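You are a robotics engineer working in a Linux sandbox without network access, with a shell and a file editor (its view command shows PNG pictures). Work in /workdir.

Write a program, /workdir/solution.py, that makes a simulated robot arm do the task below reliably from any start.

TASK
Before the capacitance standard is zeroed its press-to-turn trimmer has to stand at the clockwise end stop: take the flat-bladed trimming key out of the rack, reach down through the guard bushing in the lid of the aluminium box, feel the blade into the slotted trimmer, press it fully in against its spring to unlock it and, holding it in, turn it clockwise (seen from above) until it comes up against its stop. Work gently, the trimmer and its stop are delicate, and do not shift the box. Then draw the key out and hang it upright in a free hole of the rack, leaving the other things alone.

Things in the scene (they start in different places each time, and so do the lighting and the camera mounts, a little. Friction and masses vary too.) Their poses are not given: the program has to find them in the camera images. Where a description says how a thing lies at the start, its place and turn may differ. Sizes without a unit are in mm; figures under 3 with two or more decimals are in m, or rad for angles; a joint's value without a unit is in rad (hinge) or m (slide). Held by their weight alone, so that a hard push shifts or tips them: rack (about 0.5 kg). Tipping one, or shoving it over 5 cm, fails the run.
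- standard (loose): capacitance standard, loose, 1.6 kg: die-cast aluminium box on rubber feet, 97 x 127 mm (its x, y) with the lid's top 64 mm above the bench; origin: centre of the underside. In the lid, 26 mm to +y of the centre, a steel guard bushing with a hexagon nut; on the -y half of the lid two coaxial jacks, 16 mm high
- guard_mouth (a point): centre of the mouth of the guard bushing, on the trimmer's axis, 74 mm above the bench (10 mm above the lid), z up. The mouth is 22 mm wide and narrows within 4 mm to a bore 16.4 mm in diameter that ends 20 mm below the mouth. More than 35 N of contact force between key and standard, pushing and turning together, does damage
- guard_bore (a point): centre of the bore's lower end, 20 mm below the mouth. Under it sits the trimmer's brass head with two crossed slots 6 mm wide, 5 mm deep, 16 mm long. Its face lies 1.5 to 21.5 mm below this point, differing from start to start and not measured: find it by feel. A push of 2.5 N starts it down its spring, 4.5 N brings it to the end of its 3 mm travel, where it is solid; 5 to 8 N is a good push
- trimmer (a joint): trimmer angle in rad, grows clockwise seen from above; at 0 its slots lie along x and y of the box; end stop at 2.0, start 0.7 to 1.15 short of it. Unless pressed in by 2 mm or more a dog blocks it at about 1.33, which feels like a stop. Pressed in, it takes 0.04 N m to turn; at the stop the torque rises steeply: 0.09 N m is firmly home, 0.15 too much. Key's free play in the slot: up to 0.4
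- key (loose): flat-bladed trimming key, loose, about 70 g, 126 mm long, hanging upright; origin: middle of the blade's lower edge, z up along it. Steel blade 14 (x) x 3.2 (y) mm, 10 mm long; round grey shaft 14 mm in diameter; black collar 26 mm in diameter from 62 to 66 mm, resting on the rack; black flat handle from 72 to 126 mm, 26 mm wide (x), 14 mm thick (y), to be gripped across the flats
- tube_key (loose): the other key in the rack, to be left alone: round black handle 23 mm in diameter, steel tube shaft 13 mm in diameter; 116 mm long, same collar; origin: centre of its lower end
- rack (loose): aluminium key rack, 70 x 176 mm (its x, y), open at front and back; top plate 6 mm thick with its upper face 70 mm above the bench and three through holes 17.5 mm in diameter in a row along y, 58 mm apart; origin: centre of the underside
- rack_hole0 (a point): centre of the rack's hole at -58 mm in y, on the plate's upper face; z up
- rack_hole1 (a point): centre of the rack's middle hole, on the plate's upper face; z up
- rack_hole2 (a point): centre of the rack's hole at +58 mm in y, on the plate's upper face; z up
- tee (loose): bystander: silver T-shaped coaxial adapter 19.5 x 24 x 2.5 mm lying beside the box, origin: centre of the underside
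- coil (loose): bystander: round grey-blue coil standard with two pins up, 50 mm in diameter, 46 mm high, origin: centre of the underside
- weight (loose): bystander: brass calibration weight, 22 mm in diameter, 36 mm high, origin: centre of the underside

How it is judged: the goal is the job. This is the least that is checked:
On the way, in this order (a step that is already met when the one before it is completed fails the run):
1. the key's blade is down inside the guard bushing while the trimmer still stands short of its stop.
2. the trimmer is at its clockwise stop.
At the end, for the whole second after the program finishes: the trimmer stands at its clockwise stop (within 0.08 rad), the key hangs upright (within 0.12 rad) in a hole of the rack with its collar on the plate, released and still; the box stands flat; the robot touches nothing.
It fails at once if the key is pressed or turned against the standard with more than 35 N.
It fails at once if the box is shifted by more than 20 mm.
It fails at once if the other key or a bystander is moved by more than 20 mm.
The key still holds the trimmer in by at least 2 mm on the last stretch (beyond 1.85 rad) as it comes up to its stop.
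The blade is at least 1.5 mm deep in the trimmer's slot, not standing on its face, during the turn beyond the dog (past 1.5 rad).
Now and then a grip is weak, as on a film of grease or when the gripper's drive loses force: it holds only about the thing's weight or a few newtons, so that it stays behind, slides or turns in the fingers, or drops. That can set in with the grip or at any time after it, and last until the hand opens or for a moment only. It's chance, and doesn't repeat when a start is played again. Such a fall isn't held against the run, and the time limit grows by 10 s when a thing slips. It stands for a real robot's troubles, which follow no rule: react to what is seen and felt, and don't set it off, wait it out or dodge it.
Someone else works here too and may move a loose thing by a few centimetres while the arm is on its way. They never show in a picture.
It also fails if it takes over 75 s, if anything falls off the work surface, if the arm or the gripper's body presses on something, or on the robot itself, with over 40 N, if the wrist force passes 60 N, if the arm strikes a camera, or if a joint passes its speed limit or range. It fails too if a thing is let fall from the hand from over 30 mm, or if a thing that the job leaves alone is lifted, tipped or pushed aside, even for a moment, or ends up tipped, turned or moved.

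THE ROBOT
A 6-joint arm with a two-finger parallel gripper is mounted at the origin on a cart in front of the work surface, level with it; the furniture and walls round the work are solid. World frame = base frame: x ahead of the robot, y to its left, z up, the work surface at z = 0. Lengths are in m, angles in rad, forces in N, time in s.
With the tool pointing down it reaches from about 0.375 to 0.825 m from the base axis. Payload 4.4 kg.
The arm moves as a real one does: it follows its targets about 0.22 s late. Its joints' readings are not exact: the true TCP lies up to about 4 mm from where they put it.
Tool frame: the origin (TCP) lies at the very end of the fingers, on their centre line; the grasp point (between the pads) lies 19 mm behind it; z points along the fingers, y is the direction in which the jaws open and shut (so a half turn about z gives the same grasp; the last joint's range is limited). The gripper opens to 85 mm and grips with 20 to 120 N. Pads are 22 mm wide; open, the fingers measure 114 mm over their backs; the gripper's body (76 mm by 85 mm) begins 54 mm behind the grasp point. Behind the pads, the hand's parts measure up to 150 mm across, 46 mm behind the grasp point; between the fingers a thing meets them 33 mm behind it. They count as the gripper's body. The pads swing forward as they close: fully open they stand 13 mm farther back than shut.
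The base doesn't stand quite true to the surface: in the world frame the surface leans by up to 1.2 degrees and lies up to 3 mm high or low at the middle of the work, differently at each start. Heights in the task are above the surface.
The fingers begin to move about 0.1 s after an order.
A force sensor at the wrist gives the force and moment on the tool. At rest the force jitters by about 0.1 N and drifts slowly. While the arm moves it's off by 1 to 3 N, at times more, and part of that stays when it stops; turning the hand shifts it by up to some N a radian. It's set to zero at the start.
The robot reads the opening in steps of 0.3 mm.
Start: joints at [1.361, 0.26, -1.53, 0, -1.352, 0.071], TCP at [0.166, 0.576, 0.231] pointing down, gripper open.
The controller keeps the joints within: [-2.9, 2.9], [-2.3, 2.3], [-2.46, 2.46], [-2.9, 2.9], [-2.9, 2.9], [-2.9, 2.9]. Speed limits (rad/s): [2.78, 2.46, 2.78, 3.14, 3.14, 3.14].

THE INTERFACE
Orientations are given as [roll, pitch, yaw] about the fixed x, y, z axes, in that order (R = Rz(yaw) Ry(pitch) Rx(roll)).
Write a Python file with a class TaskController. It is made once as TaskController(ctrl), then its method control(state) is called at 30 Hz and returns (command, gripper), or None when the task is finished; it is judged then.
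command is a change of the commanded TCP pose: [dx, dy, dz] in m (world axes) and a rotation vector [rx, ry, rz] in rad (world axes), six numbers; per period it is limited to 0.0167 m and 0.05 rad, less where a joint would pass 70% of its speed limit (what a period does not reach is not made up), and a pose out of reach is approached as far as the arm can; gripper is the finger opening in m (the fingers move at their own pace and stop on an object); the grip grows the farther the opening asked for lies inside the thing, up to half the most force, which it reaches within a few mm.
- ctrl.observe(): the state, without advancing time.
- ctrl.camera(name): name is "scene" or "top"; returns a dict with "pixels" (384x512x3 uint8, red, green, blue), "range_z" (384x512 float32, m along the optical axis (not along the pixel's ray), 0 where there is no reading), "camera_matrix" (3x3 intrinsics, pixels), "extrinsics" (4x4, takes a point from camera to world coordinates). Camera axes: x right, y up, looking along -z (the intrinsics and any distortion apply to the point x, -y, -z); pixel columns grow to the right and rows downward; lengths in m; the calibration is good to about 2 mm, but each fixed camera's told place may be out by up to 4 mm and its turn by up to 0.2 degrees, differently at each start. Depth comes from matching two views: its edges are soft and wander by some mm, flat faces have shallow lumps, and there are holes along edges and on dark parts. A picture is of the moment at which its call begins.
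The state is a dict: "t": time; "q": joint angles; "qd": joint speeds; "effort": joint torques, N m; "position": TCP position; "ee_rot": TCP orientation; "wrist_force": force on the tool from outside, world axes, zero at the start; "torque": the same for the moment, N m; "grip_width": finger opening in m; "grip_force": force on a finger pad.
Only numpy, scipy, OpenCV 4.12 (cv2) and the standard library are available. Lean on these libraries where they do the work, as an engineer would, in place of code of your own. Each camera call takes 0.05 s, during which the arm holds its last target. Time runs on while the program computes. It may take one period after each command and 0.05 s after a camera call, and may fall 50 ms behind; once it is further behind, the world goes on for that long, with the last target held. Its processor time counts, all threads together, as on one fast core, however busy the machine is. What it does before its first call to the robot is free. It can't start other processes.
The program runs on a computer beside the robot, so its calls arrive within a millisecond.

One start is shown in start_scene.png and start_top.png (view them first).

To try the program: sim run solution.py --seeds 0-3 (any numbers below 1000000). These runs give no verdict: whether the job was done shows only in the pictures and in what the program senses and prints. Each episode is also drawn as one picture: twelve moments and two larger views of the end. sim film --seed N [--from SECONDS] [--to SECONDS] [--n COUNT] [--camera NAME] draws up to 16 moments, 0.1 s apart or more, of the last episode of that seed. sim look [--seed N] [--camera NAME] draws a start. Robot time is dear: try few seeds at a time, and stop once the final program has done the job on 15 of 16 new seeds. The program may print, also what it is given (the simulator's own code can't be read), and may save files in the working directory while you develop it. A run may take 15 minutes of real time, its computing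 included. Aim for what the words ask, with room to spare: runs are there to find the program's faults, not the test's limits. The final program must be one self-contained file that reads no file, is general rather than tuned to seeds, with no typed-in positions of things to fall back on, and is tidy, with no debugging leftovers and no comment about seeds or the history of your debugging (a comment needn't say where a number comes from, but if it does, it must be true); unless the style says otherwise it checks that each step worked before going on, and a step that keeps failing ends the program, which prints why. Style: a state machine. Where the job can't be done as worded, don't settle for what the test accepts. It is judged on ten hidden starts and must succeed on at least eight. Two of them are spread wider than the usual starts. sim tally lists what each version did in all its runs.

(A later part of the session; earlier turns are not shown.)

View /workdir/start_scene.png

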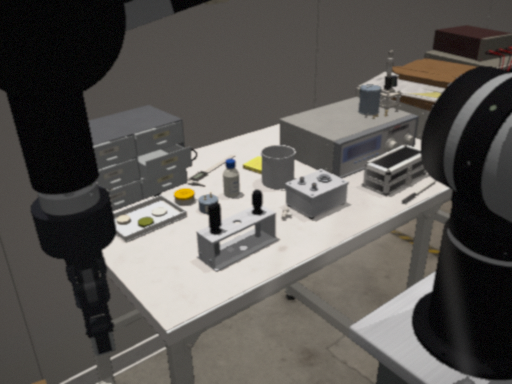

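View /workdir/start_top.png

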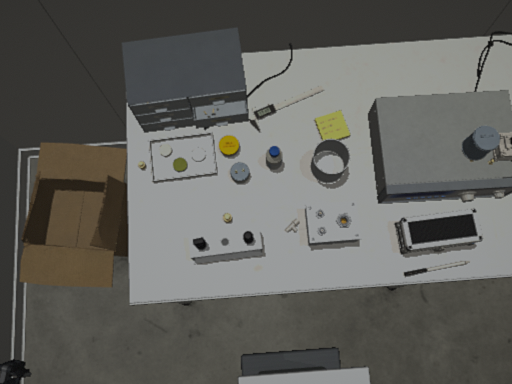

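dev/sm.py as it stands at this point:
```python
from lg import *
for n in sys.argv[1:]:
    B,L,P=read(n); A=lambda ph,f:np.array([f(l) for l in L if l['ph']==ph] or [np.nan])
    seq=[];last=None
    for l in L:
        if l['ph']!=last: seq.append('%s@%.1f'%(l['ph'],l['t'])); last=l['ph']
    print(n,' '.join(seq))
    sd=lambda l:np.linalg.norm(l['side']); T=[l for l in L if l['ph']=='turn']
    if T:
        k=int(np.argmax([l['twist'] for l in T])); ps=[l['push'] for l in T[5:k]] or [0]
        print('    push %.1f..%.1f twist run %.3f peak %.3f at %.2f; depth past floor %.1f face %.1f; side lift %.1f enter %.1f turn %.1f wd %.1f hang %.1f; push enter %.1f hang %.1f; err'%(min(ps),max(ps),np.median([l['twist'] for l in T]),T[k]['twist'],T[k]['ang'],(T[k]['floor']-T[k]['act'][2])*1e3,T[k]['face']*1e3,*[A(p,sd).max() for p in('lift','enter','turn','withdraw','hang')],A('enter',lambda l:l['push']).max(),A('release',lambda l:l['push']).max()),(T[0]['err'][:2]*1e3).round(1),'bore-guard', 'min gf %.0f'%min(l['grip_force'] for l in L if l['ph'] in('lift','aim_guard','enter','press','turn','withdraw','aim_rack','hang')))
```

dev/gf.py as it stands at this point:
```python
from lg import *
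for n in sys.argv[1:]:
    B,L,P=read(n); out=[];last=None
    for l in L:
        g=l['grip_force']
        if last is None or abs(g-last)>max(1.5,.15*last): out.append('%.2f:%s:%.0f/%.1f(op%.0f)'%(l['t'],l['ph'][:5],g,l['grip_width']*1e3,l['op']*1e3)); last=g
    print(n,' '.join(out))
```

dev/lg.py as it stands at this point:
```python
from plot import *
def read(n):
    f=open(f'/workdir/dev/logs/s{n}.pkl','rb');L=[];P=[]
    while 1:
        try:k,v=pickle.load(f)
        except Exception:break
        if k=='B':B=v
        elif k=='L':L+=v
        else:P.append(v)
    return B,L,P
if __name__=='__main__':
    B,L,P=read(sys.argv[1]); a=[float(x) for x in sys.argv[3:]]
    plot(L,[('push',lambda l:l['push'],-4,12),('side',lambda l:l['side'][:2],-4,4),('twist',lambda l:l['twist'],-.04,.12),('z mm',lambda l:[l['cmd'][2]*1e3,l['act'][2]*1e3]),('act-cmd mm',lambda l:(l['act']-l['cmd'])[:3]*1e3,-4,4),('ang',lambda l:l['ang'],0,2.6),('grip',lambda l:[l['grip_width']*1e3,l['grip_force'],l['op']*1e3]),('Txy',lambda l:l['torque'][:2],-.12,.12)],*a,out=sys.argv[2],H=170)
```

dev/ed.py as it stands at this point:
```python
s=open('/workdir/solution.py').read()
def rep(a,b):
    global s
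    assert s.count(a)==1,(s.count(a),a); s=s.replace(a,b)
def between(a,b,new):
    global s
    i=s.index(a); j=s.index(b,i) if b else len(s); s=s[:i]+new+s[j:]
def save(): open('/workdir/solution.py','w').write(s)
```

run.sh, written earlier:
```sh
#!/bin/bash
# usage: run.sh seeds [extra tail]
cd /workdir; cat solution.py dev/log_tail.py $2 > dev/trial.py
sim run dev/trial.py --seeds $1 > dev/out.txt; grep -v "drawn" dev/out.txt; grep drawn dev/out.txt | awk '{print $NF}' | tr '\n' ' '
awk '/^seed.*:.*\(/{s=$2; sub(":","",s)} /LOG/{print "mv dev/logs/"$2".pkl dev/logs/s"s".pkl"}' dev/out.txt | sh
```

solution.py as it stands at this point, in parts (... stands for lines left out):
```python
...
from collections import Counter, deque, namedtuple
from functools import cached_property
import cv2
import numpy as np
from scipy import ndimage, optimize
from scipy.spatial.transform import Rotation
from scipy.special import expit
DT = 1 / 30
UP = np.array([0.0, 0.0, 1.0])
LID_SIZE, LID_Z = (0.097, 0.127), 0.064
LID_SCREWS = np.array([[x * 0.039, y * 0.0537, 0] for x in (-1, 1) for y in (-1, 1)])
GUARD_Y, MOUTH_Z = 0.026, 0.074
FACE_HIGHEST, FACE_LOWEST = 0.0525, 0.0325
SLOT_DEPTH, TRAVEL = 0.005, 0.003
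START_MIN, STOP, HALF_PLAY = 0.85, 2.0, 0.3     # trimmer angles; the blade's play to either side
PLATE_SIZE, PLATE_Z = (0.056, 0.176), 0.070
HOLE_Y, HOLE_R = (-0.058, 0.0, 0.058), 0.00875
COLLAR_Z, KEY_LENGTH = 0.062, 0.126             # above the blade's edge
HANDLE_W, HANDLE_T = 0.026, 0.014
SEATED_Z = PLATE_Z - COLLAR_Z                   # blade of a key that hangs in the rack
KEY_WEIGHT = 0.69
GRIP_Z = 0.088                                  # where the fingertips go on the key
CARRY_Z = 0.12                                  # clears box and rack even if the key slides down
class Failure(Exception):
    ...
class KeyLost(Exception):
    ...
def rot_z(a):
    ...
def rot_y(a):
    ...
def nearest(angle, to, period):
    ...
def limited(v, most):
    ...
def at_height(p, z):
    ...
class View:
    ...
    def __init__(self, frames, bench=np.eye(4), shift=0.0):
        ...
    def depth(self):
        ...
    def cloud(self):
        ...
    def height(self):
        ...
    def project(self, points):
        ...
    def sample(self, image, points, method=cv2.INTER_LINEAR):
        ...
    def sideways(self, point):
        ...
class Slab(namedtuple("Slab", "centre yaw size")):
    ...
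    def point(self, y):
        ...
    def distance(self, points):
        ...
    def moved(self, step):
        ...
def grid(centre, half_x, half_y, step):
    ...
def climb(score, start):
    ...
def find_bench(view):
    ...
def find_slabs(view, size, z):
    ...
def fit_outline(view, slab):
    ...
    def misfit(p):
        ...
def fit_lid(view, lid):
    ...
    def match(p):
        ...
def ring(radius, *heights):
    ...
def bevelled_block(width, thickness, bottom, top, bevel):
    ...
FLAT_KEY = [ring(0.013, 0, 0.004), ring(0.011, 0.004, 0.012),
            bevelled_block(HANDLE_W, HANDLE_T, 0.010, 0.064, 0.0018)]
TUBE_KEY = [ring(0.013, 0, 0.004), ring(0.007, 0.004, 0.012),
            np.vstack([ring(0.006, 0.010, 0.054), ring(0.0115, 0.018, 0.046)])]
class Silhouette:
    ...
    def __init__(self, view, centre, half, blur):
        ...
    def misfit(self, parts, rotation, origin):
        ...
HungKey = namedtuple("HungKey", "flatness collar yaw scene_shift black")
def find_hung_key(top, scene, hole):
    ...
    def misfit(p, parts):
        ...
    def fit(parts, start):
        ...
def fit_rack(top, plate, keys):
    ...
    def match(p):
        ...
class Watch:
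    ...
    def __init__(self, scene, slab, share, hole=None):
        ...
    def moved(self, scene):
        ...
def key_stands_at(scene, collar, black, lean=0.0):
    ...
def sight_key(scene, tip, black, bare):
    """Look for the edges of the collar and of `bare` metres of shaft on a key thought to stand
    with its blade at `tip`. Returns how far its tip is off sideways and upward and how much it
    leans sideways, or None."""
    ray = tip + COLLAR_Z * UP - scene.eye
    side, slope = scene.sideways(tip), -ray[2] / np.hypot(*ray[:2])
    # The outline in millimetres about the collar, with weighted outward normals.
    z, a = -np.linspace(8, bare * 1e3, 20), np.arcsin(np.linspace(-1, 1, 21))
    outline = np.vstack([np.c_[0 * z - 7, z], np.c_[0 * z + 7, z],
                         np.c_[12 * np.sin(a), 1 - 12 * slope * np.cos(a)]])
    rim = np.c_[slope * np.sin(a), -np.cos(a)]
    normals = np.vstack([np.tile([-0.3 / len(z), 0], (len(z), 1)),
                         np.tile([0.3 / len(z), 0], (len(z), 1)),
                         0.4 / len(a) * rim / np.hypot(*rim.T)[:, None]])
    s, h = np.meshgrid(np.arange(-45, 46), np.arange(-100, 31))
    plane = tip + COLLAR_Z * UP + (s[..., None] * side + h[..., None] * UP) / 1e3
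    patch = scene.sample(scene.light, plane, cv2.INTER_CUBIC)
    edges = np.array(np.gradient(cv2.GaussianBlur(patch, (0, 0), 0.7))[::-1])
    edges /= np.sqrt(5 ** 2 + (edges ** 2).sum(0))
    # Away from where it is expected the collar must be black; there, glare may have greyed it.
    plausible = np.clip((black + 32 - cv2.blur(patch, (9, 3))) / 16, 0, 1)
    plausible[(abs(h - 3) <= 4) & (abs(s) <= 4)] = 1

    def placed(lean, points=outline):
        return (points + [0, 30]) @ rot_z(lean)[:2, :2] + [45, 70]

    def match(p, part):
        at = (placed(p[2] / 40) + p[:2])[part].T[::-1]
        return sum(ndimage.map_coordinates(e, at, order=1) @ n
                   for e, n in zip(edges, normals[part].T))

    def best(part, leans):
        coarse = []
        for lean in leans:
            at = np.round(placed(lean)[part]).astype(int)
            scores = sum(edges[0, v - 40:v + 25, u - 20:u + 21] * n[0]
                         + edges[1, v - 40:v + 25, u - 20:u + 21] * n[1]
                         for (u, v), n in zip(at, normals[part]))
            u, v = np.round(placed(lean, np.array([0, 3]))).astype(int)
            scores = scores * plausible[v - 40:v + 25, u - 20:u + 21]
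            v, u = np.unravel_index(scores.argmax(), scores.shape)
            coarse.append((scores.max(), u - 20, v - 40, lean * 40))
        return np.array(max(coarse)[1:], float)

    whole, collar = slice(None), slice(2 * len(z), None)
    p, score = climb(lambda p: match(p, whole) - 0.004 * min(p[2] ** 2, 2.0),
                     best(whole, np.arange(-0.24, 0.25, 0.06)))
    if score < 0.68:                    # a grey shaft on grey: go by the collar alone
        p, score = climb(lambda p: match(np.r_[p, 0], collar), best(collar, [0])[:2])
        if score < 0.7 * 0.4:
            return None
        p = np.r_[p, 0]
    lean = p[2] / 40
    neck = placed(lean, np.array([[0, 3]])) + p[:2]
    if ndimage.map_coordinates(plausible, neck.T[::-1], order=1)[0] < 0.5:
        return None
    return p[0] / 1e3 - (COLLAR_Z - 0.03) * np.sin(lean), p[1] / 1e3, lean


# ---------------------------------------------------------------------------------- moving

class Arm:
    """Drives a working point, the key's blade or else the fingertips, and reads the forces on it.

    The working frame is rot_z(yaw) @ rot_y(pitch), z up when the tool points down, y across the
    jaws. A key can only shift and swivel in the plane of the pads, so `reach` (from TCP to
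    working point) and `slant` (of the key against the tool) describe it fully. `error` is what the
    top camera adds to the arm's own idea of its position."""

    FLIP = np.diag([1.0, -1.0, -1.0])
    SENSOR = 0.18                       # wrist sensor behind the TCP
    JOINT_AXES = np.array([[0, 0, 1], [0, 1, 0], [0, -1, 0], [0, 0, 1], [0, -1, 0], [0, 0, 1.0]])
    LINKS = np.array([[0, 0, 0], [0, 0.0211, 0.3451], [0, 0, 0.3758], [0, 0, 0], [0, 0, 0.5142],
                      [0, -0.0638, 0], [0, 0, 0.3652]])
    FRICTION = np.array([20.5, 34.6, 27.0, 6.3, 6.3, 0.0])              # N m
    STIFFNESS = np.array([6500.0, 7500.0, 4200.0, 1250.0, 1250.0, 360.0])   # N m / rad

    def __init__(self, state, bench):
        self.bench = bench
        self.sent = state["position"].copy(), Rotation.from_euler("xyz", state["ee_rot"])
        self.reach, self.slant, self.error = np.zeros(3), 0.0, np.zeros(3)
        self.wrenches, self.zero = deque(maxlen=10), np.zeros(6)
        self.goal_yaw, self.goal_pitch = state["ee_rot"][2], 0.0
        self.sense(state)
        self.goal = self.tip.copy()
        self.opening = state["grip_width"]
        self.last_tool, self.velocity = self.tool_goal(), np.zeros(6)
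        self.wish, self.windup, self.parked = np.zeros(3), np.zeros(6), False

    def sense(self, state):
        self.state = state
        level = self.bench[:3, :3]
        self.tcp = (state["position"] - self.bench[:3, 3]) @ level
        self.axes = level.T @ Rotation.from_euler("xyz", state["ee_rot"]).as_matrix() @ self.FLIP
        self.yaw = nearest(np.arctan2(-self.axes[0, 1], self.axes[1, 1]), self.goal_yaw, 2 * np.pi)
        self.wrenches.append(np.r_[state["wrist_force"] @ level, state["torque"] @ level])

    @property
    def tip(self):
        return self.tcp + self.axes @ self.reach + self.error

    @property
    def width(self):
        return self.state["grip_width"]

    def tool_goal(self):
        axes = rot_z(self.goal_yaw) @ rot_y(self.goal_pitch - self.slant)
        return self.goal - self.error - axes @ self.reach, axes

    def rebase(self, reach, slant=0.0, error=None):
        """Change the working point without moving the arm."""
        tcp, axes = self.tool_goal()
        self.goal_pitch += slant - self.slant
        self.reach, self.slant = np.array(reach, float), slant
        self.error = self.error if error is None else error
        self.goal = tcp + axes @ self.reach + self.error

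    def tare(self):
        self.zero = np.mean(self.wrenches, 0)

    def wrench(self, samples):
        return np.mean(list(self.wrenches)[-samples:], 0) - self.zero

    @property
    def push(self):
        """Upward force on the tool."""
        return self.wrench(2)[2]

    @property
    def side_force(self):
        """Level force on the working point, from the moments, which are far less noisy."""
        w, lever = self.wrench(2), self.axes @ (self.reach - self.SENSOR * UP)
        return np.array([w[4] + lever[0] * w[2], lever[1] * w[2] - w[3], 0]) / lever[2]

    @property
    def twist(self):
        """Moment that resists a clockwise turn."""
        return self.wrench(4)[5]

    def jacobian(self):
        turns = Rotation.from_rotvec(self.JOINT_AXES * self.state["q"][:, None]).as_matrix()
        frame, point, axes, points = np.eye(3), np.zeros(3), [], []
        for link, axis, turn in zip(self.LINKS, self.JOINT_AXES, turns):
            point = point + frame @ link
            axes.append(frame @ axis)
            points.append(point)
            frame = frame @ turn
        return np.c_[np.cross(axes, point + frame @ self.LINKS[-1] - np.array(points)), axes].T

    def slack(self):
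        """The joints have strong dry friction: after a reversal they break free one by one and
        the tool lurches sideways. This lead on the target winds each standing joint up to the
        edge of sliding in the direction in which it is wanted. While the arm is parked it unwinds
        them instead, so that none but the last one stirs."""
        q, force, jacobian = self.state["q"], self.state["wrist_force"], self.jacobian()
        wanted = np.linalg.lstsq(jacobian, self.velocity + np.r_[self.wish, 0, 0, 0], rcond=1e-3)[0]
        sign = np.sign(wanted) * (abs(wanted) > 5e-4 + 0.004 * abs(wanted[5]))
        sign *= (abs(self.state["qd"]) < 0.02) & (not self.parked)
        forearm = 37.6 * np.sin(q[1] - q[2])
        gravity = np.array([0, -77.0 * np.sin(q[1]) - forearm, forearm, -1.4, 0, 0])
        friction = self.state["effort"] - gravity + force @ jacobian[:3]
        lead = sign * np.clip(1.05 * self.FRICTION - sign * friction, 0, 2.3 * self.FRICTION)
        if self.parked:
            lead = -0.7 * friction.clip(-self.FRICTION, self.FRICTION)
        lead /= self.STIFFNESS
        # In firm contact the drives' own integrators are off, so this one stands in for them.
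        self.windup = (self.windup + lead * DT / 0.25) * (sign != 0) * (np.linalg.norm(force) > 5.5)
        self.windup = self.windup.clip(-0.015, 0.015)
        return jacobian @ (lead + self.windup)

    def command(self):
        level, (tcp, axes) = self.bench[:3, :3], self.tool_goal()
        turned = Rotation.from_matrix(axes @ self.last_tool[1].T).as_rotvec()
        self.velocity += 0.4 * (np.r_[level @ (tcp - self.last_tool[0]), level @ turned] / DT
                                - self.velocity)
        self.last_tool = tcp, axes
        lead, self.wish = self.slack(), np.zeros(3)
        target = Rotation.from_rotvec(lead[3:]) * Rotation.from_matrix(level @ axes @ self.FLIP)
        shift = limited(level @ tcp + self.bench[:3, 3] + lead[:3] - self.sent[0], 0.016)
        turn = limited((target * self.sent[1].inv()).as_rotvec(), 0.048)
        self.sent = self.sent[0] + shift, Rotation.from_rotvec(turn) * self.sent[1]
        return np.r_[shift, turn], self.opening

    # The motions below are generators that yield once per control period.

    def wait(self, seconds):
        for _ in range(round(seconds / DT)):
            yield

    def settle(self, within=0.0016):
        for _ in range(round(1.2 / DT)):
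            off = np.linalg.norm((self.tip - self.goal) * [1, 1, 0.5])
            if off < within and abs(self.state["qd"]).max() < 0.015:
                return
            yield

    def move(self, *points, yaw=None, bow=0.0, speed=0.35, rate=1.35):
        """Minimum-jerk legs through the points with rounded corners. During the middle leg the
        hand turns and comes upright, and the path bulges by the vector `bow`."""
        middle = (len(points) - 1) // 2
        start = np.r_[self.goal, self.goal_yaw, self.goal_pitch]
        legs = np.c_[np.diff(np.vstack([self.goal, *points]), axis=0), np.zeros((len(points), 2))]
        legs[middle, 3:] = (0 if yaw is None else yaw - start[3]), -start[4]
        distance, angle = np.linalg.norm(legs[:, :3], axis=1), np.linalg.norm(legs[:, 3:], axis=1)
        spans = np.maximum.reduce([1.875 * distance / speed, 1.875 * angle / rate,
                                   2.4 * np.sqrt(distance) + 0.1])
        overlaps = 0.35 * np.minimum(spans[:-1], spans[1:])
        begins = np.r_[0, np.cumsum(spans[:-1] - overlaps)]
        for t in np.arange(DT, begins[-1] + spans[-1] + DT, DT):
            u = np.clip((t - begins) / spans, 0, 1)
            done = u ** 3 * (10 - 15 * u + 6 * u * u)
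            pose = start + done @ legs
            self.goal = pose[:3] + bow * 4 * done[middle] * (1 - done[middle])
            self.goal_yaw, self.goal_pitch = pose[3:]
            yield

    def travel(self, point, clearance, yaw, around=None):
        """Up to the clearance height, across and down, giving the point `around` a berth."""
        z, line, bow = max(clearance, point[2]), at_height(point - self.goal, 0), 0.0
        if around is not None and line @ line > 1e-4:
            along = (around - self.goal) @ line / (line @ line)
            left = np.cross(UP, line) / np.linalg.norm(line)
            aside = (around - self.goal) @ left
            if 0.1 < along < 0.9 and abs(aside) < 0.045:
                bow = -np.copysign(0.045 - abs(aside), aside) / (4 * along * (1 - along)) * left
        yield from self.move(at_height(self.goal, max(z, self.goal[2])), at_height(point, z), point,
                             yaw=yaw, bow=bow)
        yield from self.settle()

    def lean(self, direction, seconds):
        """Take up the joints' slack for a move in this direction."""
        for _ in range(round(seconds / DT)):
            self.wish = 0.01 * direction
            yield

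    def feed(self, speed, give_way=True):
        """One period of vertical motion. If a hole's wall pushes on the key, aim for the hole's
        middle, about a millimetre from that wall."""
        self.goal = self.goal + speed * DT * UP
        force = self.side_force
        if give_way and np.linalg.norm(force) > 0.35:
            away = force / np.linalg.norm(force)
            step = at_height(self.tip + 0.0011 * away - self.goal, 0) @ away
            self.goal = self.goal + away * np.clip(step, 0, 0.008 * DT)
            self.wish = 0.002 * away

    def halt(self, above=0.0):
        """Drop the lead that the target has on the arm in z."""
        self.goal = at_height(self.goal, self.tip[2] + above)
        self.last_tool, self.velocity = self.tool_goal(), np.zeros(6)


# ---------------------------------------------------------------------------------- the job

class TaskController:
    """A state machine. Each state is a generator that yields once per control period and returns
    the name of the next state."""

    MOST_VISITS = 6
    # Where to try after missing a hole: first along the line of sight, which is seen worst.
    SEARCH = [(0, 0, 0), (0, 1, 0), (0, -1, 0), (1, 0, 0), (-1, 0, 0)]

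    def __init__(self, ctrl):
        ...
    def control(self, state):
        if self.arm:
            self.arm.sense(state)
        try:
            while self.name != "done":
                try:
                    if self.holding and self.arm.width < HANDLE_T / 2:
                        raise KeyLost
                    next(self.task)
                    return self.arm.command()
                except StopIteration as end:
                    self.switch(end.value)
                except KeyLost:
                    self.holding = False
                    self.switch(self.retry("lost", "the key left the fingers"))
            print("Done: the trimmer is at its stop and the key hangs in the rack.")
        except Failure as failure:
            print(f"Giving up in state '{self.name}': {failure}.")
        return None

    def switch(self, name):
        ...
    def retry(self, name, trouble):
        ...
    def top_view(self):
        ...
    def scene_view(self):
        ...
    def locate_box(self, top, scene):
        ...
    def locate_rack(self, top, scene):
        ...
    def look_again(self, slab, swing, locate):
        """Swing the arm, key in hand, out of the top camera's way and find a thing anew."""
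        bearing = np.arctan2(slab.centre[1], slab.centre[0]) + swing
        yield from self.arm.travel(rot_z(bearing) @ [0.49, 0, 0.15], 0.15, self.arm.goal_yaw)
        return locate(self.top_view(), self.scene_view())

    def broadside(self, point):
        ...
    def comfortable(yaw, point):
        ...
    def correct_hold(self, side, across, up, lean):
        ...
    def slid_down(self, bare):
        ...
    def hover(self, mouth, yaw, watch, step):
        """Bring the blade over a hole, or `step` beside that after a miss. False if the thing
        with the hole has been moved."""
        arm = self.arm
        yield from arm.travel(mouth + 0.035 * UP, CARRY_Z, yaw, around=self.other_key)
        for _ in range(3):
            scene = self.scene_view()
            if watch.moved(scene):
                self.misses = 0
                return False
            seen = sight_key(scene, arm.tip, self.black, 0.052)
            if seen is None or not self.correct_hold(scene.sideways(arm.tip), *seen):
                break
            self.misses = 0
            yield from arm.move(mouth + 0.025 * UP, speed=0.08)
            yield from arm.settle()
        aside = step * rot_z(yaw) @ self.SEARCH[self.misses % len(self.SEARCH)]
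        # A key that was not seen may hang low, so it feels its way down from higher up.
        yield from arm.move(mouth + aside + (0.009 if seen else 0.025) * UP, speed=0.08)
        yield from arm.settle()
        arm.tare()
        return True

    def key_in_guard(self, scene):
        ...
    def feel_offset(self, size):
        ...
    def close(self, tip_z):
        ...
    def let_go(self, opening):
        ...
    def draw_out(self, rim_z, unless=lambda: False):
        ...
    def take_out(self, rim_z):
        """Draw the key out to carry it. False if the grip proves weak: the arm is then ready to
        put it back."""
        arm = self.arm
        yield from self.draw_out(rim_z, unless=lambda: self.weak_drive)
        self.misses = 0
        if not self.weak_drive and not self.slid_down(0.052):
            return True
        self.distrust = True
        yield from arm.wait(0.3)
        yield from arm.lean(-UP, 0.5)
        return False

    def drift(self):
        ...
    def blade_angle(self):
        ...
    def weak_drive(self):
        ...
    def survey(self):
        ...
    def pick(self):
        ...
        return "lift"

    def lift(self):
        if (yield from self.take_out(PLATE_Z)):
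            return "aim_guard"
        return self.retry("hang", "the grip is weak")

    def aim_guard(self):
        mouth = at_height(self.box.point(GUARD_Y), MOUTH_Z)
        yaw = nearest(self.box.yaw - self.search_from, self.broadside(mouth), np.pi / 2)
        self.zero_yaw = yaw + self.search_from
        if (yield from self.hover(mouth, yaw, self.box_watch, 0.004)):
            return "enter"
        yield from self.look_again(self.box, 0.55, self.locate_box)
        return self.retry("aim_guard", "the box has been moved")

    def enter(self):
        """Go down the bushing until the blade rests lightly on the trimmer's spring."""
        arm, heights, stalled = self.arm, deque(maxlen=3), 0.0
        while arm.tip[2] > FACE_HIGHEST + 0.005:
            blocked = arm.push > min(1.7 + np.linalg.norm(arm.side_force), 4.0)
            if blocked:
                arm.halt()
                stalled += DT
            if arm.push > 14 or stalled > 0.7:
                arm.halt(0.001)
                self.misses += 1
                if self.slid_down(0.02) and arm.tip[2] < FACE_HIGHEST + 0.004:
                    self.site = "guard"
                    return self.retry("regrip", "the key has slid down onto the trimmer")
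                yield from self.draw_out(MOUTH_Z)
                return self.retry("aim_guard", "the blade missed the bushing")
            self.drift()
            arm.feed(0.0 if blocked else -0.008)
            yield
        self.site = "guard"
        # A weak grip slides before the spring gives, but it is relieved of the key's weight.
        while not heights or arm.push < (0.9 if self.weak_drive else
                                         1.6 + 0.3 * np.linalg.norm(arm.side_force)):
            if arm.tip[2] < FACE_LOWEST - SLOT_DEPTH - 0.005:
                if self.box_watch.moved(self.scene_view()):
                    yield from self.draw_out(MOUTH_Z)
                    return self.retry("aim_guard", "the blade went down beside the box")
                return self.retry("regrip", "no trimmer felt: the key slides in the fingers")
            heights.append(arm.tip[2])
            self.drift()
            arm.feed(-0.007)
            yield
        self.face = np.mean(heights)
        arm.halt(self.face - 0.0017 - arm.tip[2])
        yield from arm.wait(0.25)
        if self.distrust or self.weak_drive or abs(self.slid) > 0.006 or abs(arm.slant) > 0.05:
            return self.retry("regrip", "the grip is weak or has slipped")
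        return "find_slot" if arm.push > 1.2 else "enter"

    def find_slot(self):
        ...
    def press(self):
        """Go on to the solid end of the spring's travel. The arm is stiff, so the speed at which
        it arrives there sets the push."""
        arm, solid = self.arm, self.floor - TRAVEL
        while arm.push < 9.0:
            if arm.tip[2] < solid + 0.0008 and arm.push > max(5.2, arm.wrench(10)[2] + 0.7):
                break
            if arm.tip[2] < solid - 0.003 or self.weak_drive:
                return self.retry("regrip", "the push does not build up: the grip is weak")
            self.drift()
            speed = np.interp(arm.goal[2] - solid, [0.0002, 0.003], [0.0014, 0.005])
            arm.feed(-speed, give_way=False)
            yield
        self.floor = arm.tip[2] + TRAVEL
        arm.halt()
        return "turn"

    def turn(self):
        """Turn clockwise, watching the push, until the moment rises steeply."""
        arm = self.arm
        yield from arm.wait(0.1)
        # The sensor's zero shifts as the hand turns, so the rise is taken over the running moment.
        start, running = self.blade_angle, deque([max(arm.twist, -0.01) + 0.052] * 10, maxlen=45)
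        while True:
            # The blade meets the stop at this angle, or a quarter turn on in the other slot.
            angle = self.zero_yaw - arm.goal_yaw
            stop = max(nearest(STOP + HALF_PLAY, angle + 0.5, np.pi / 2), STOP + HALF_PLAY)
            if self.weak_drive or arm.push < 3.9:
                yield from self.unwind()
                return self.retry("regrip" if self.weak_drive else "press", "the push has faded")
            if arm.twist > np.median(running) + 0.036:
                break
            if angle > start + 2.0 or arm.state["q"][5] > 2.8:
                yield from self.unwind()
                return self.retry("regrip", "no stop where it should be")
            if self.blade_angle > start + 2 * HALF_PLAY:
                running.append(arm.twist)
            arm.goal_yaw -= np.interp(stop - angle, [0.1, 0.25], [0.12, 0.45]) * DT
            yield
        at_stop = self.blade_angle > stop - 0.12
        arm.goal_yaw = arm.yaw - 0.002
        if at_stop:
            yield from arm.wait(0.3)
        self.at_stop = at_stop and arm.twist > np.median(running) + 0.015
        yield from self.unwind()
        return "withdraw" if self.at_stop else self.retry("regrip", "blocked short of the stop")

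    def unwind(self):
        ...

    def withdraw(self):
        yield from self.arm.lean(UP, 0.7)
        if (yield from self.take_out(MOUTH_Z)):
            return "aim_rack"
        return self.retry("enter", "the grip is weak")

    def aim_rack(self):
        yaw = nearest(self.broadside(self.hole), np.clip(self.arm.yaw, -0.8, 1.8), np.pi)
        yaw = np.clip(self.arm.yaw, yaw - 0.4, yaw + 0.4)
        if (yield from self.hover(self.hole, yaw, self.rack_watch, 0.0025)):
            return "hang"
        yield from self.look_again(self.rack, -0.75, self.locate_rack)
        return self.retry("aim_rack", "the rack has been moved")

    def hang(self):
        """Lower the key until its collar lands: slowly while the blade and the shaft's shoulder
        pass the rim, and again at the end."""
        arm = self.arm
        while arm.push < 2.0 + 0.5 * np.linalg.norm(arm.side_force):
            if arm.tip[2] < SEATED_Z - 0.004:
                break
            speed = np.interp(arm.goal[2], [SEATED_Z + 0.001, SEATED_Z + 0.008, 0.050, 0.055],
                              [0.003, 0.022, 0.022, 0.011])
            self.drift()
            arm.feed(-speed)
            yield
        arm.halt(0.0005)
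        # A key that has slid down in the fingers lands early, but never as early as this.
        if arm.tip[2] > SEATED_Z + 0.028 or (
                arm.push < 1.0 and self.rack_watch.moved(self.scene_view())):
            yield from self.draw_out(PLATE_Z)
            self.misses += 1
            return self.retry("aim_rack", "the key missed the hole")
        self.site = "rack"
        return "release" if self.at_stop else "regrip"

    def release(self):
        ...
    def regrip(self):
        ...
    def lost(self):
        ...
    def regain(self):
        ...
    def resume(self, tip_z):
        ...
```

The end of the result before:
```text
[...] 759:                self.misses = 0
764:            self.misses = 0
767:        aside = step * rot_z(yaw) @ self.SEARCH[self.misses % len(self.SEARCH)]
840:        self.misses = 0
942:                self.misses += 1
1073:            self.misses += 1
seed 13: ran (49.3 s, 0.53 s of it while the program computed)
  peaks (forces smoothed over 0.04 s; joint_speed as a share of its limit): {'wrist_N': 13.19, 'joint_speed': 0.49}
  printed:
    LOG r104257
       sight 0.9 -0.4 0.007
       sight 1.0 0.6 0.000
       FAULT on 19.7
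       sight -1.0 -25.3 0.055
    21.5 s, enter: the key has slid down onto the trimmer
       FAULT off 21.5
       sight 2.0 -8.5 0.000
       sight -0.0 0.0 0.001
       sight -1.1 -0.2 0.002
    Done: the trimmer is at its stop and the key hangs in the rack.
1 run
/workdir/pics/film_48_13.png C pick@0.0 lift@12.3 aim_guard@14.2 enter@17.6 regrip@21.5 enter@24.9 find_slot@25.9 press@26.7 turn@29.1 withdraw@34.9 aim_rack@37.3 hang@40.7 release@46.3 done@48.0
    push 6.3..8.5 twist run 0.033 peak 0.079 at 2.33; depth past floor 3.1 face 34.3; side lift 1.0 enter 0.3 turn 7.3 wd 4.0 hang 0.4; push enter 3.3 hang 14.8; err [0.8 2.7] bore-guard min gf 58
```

```bash
cd /workdir/dev && for p in E:2 G:7 H:14; do X=${p%:*}; S=${p#*:}; ./run.sh $S "dev/faults.py dev/f_$X.py"; echo; cp logs/s$S.pkl logs/s$X.pkl; python3 sm.py $X; done
```

```text
seed 2: ran (59.63 s, 0.52 s of it while the program computed)
  peaks (forces smoothed over 0.04 s; joint_speed as a share of its limit): {'wrist_N': 10.52, 'joint_speed': 0.42}
  printed:
    LOG r53168
       sight 0.0 -0.4 -0.000
       sight 0.0 -0.7 -0.000
       FAULT on 33.4
       sight None
    35.8 s, aim_rack: the key left the fingers
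       FAULT off 35.8
       sight 0.8 -12.3 0.003
       sight 0.9 -12.8 0.002
       sight -1.0 -0.5 0.001
       sight -1.1 -0.2 0.008
    Done: the trimmer is at its stop and the key hangs in the rack.
1 run
/workdir/pics/film_49_2.png 
E pick@0.0 lift@12.1 aim_guard@14.1 enter@17.3 find_slot@24.2 press@25.0 turn@27.4 withdraw@33.4 aim_rack@35.7 lost@35.8 regain@36.2 withdraw@45.5 aim_rack@47.8 hang@51.1 release@56.7 done@58.3
    push 6.9..8.9 twist run 0.050 peak 0.109 at 2.35; depth past floor 3.1 face 35.4; side lift 1.2 enter 0.4 turn 7.6 wd 0.2 hang 0.1; push enter 3.0 hang 10.1; err [1.9 3.2] bore-guard min gf 58
seed 7: ran (64.86 s, 1.59 s of it while the program computed)
  peaks (forces smoothed over 0.04 s; joint_speed as a share of its limit): {'wrist_N': 31.91, 'joint_speed': 0.42}
  printed:
    LOG r78857
    13.4 s, lift: the grip is weak
    16.7 s, lift: the grip is weak
       sight 1.0 -0.7 -0.003
    26.6 s, aim_guard: the box has been moved
       sight 0.2 0.5 -0.005
       sight -1.0 -0.9 -0.001
    52.2 s, aim_rack: the rack has been moved
       sight -1.1 -0.0 0.004
    Done: the trimmer is at its stop and the key hangs in the rack.
1 run
/workdir/pics/film_50_7.png 
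G pick@0.0 lift@12.6 hang@13.4 regrip@13.6 lift@14.9 hang@16.7 regrip@18.3 lift@19.9 aim_guard@21.9 enter@30.2 find_slot@36.1 press@37.2 turn@39.6 withdraw@45.2 aim_rack@47.5 hang@56.4 release@61.9 done@63.5
    push 6.5..8.5 twist run 0.034 peak 0.084 at 2.36; depth past floor 3.0 face 43.0; side lift 1.0 enter 0.6 turn 5.6 wd 1.2 hang 0.7; push enter 3.0 hang 11.3; err [-0.9  4.3] bore-guard min gf 4
seed 14: ran (49.03 s, 0.42 s of it while the program computed)
  peaks (forces smoothed over 0.04 s; joint_speed as a share of its limit): {'wrist_N': 16.82, 'joint_speed': 0.42}
  printed:
    LOG r20197
       sight 1.0 -0.2 -0.000
       sight -1.1 -1.6 0.002
       sight 0.0 -0.2 -0.001
    19.9 s, enter: the blade missed the bushing
       sight -1.0 -0.4 -0.000
       sight -0.1 -0.1 0.002
    27.2 s, enter: the blade missed the bushing
       sight 0.0 -0.3 -0.000
       sight 1.0 -0.6 0.000
    31.7 s, enter: the blade missed the bushing
       sight -0.0 -0.8 0.000
       sight 1.2 0.0 -0.004
    37.0 s, enter: the blade missed the bushing
       sight -0.0 -0.4 0.001
       sight -0.1 -0.6 0.002
    41.9 s, enter: the blade missed the bushing
       sight -0.0 -0.9 0.000
       sight 1.0 -0.5 -0.000
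    47.7 s, enter: the blade missed the bushing
    Giving up in state 'enter': 'aim_guard' keeps failing (the blade missed the bushing).
1 run
/workdir/pics/film_51_14.png 
H pick@0.0 lift@10.8 aim_guard@12.8 enter@16.2 aim_guard@19.9 enter@22.0 aim_guard@27.2 enter@29.4 aim_guard@31.7 enter@33.9 aim_guard@37.0 enter@39.2 aim_guard@41.9 enter@44.0
```

```bash
cd /workdir/dev && python3 gf.py G; python3 lg.py G o.png 12 22; python3 - <<'EOF'
import sys
sys.argv=['x']
from lg import *
B,L,P=read('G')
f=np.array([np.linalg.norm(l['wrist_force']) for l in L]); k=f.argmax(); print(L[k]['t'],L[k]['ph'],f[k])
EOF
```

View /workdir/dev/o.png

```text
G 0.00:pick:0/85.5(op60) 12.21:pick:27/13.7(op8) 12.24:pick:58/13.4(op6) 12.47:pick:26/13.7(op0) 12.51:pick:22/13.7(op0) 13.78:regri:0/17.4(op22) 14.57:regri:41/13.7(op7) 14.61:regri:58/13.4(op6) 15.88:lift:43/13.7(op0) 15.91:lift:14/14.0(op0) 15.94:lift:6/14.0(op0) 16.01:lift:4/14.0(op0) 16.04:lift:63/13.1(op0) 18.44:regri:0/16.8(op22) 19.54:regri:41/13.7(op7) 19.57:regri:59/13.4(op6) 62.01:relea:0/16.8(op44)
18.375 regrip 35.80002488372564
```

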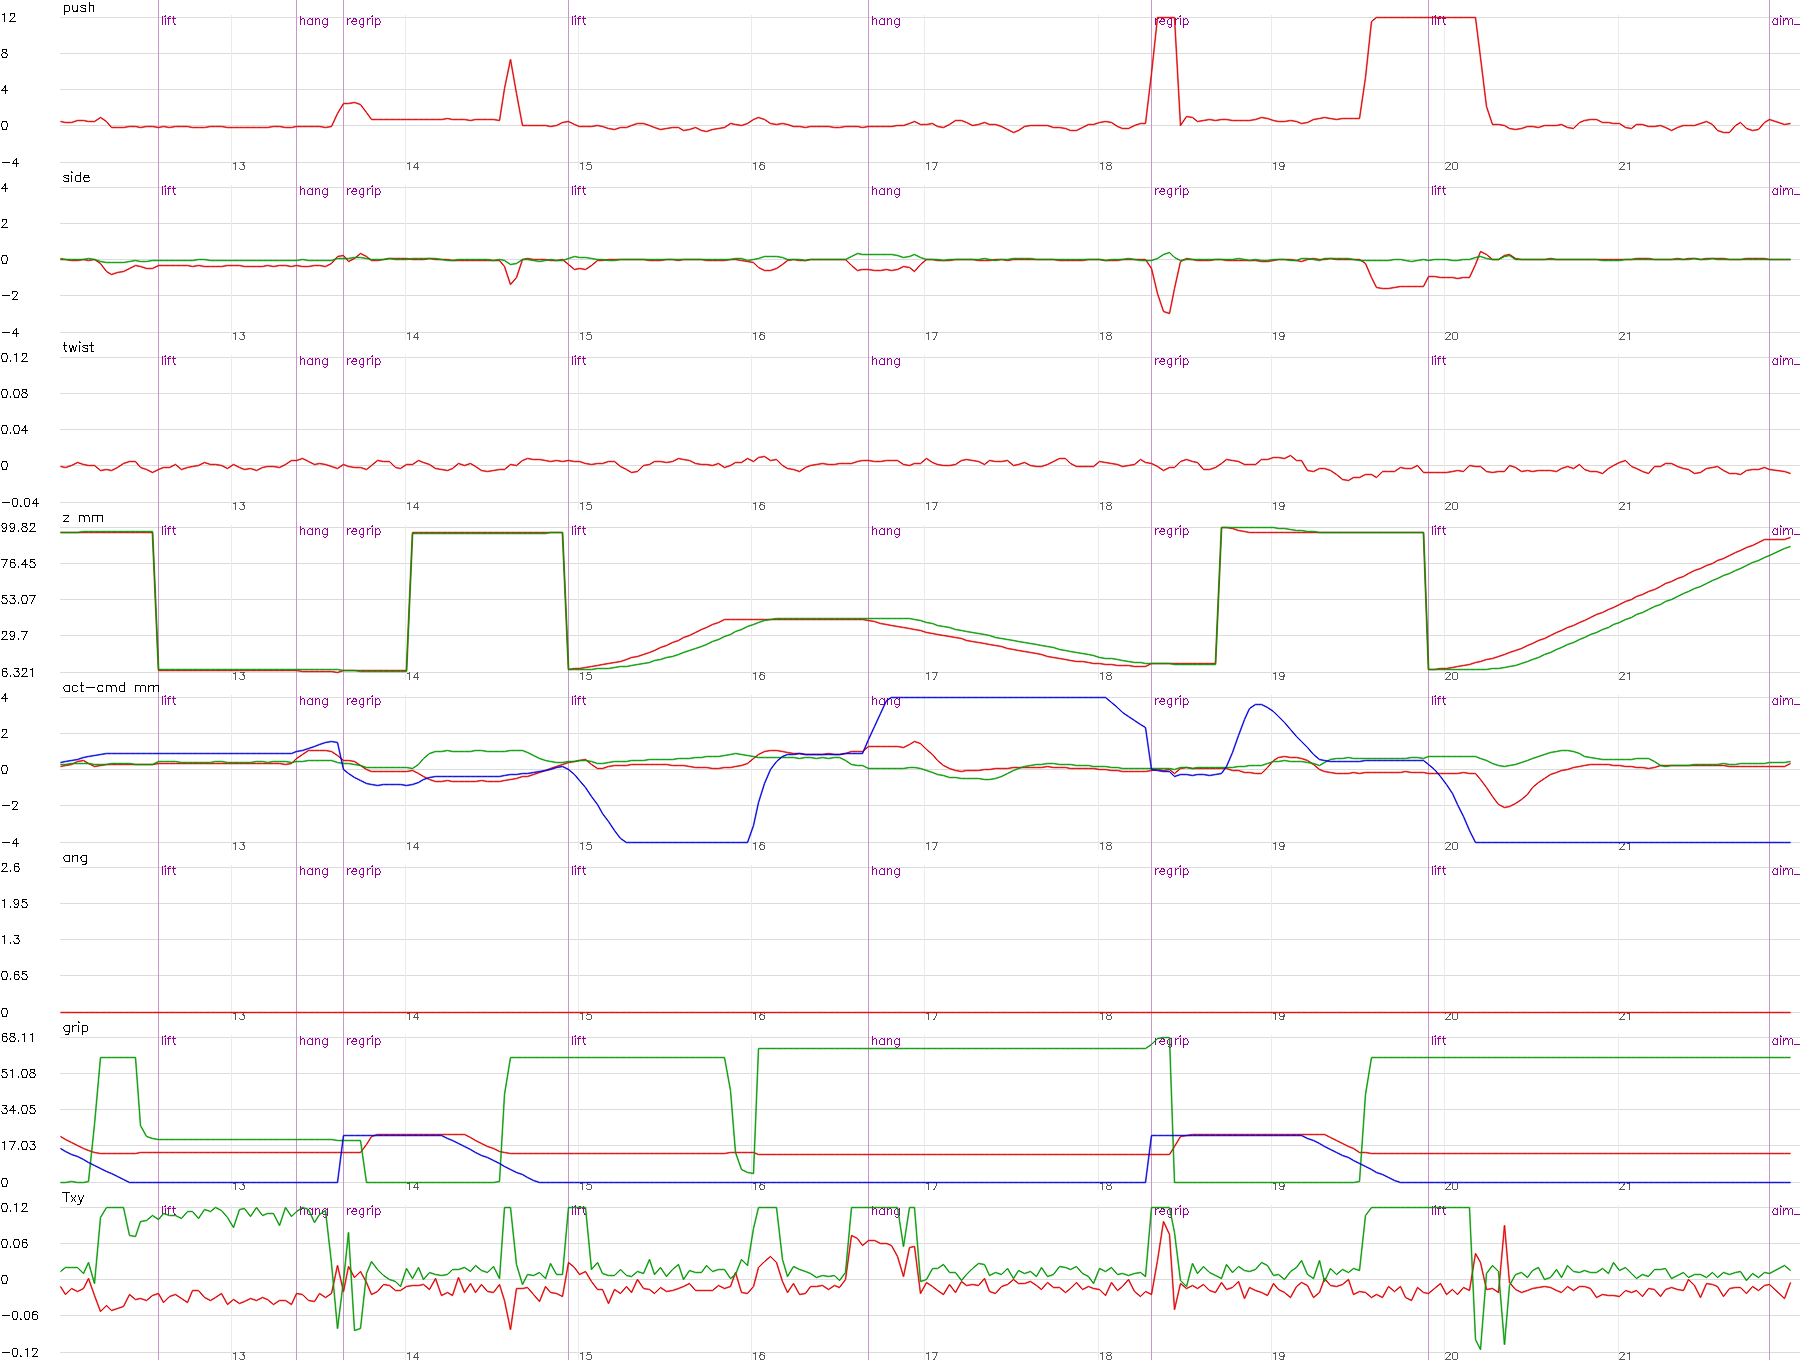

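```bash
cd /workdir/dev && python3 - <<'EOF'
import sys
sys.argv=['x']
from lg import *
for n in ['G','A','D','C','E']+list(range(16)):
    try: B,L,P=read(n)
    except Exception as e: continue
    out={}
    for l in L: out[l['ph']]=max(out.get(l['ph'],0),l['push'])
    print(n,{k:round(float(v),1) for k,v in out.items() if k in('pick','lift','regrip','regain','hang','release','press','turn')})
EOF
cat > e21.py <<'EOF'
from ed import *
rep('''                        raise KeyLost
''','''                        raise KeyLost
                    self.distrust |= self.holding and self.weak_drive
''')
rep('''    # Where to try after missing a hole: first along the line of sight, which is seen worst.
    SEARCH = [(0, 0, 0), (0, 1, 0), (0, -1, 0), (1, 0, 0), (-1, 0, 0)]
''','''    # Where to aim after so many misses of a hole. The first miss calls for a new look instead;
    # the search then begins along the line of sight, which is seen worst.
    SEARCH = [(0, 0, 0), (0, 0, 0), (0, 1, 0), (0, -1, 0), (1, 0, 0), (-1, 0, 0)]
''')
rep('''            if watch.moved(scene):
                self.misses = 0
                return False
''','''            if watch.moved(scene):
                self.misses = 1
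                return False
''')
rep('''        yield from self.draw_out(rim_z, unless=lambda: self.weak_drive)
        self.misses = 0
        if not self.weak_drive and not self.slid_down(0.052):
            return True
        self.distrust = True
''','''        yield from self.draw_out(rim_z, unless=lambda: self.distrust)
        self.misses = 0
        if not self.distrust and not self.slid_down(0.052):
            return True
''')
rep('''        return locate(self.top_view(), self.scene_view())
''','''        if not locate(self.top_view(), self.scene_view()):
            self.retry(self.name, "a second look found nothing; keeping to the first")
''')
rep('''    def aim_guard(self):
''','''    def aim_guard(self):
        if self.misses == 1:
            yield from self.look_again(self.box, 0.55, self.locate_box)
''')
rep('''        yield from self.look_again(self.box, 0.55, self.locate_box)
        return self.retry("aim_guard"''','''        return self.retry("aim_guard"''')
rep('''    def aim_rack(self):
''','''    def aim_rack(self):
        if self.misses == 1:
            yield from self.look_again(self.rack, -0.75, self.locate_rack)
''')
rep('''        yield from self.look_again(self.rack, -0.75, self.locate_rack)
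        return self.retry("aim_rack"''','''        return self.retry("aim_rack"''')
rep('''                    yield from self.draw_out(MOUTH_Z)
                    return self.retry("aim_guard", "the blade went down beside the box")''','''                    yield from self.draw_out(MOUTH_Z)
                    self.misses = 1
                    return self.retry("aim_guard", "the blade went down beside the box")''')
rep('''        if self.distrust or self.weak_drive or abs(self.slid)''','''        if self.distrust or abs(self.slid)''')
rep('''            if arm.tip[2] < solid - 0.003 or self.weak_drive:''','''            if arm.tip[2] < solid - 0.003 or self.distrust:''')
rep('''            if self.weak_drive or arm.push < 3.9:''','''            if self.distrust or arm.push < 3.9:''')
rep('''"regrip" if self.weak_drive else "press"''','''"regrip" if self.distrust else "press"''')
rep('''            speed = np.interp(arm.goal[2], [SEATED_Z + 0.001, SEATED_Z + 0.008, 0.050, 0.055],
                              [0.003, 0.022, 0.022, 0.011])
''','''            between = 0.011 if self.distrust else 0.022
            speed = np.interp(arm.goal[2], [SEATED_Z + 0.001, SEATED_Z + 0.008, 0.050, 0.055],
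                              [0.003, between, between, 0.011])
''')
rep('''        pass the rim, and again at the end."""''','''        pass the rim and again at the end, or all the way if it may have slid."""''')
rep('''        arm.halt()
        tip = at_height(self.hole, SEATED_Z)''','''        arm.halt(0.0005)
        tip = at_height(self.hole, SEATED_Z)''')
save()
EOF
python3 e21.py; grep -n "weak_drive\|distrust\|misses" ../solution.py
```

```text
G {'pick': 1.6, 'lift': 12.7, 'hang': 1.3, 'regrip': 36.1, 'press': 4.9, 'turn': 8.5, 'release': 11.3}
A {'pick': 8.1, 'lift': 13.0, 'regain': 1.6, 'hang': 0.5, 'regrip': 17.1, 'press': 4.7, 'turn': 7.2, 'release': 11.5}
D {'pick': 8.2, 'lift': 0.5, 'hang': 1.5, 'regrip': 2.7, 'press': 8.4, 'turn': 15.5, 'release': 11.5}
C {'pick': 10.5, 'lift': 10.5, 'regrip': 2.5, 'press': 4.7, 'turn': 8.5, 'hang': 1.8, 'release': 14.8}
E {'pick': 9.6, 'lift': 9.4, 'press': 5.0, 'turn': 8.9, 'regain': 2.9, 'hang': 0.5, 'release': 10.1}
0 {'pick': 8.1, 'lift': 13.0, 'regain': 1.6, 'hang': 0.5, 'regrip': 17.1, 'press': 4.7, 'turn': 7.2, 'release': 11.5}
1 {'pick': 3.5, 'lift': 1.0}
2 {'pick': 9.6, 'lift': 9.4, 'press': 5.0, 'turn': 8.9, 'regain': 2.9, 'hang': 0.5, 'release': 10.1}
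3 {'pick': 11.2, 'lift': 10.9, 'regrip': 3.1, 'press': 4.5, 'turn': 8.7, 'hang': 0.7, 'release': 30.3}
4 {'pick': 2.2, 'lift': 0.3, 'regrip': 3.0, 'press': 4.4, 'turn': 8.9, 'hang': 2.0, 'release': 11.3}
5 {'pick': 8.1, 'lift': 7.8, 'press': 4.9, 'turn': 8.7, 'hang': 0.4, 'release': 11.3}
6 {'pick': 2.0, 'lift': 1.6, 'hang': 1.7, 'regrip': 1.5, 'press': 4.7, 'turn': 8.2, 'release': 10.5}
7 {'pick': 1.6, 'lift': 12.7, 'hang': 1.3, 'regrip': 36.1, 'press': 4.9, 'turn': 8.5, 'release': 11.3}
8 {'pick': 1.7, 'lift': 1.6, 'hang': 1.8, 'regrip': 2.3}
9 {'pick': 13.0, 'lift': 12.8}
10 {'pick': 3.5, 'lift': 1.1, 'hang': 1.6, 'regrip': 5.5}
11 {'pick': 2.5, 'lift': 0.6, 'regain': 2.9, 'press': 4.9, 'turn': 12.8, 'hang': 1.6, 'release': 19.4}
12 {'pick': 2.6, 'lift': 0.6, 'press': 4.8, 'turn': 8.5, 'hang': 0.7, 'release': 12.7}
13 {'pick': 10.5, 'lift': 10.5, 'regrip': 2.5, 'press': 4.7, 'turn': 8.5, 'hang': 1.8, 'release': 14.8}
14 {'pick': 7.0, 'lift': 0.8}
15 {'pick': 8.1, 'lift': 1.3, 'press': 4.6, 'turn': 8.2, 'regrip': 2.5, 'hang': 0.4, 'release': 14.1}
616:    # Where to aim after so many misses of a hole. The first miss calls for a new look instead;
632:        self.distrust = False           # this grip has shown itself weak
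636:        self.misses = 0                 # at the hole now aimed for
648:                    self.distrust |= self.holding and self.weak_drive
751:        self.distrust, self.misses = True, 0
762:                self.misses = 1
767:            self.misses = 0
770:        aside = step * rot_z(yaw) @ self.SEARCH[self.misses % len(self.SEARCH)]
816:        self.slid, self.distrust = 0.0, False
842:        yield from self.draw_out(rim_z, unless=lambda: self.distrust)
843:        self.misses = 0
844:        if not self.distrust and not self.slid_down(0.052):
862:    def weak_drive(self):
926:        if self.misses == 1:
945:                self.misses += 1
956:        while not heights or arm.push < (0.9 if self.weak_drive else
961:                    self.misses = 1
971:        if self.distrust or abs(self.slid) > 0.006 or abs(arm.slant) > 0.05:
999:            if arm.tip[2] < solid - 0.003 or self.distrust:
1019:            if self.distrust or arm.push < 3.9:
1021:                return self.retry("regrip" if self.distrust else "press", "the push has faded")
1053:        if self.misses == 1:
1068:            between = 0.011 if self.distrust else 0.022
1079:            self.misses += 1
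```

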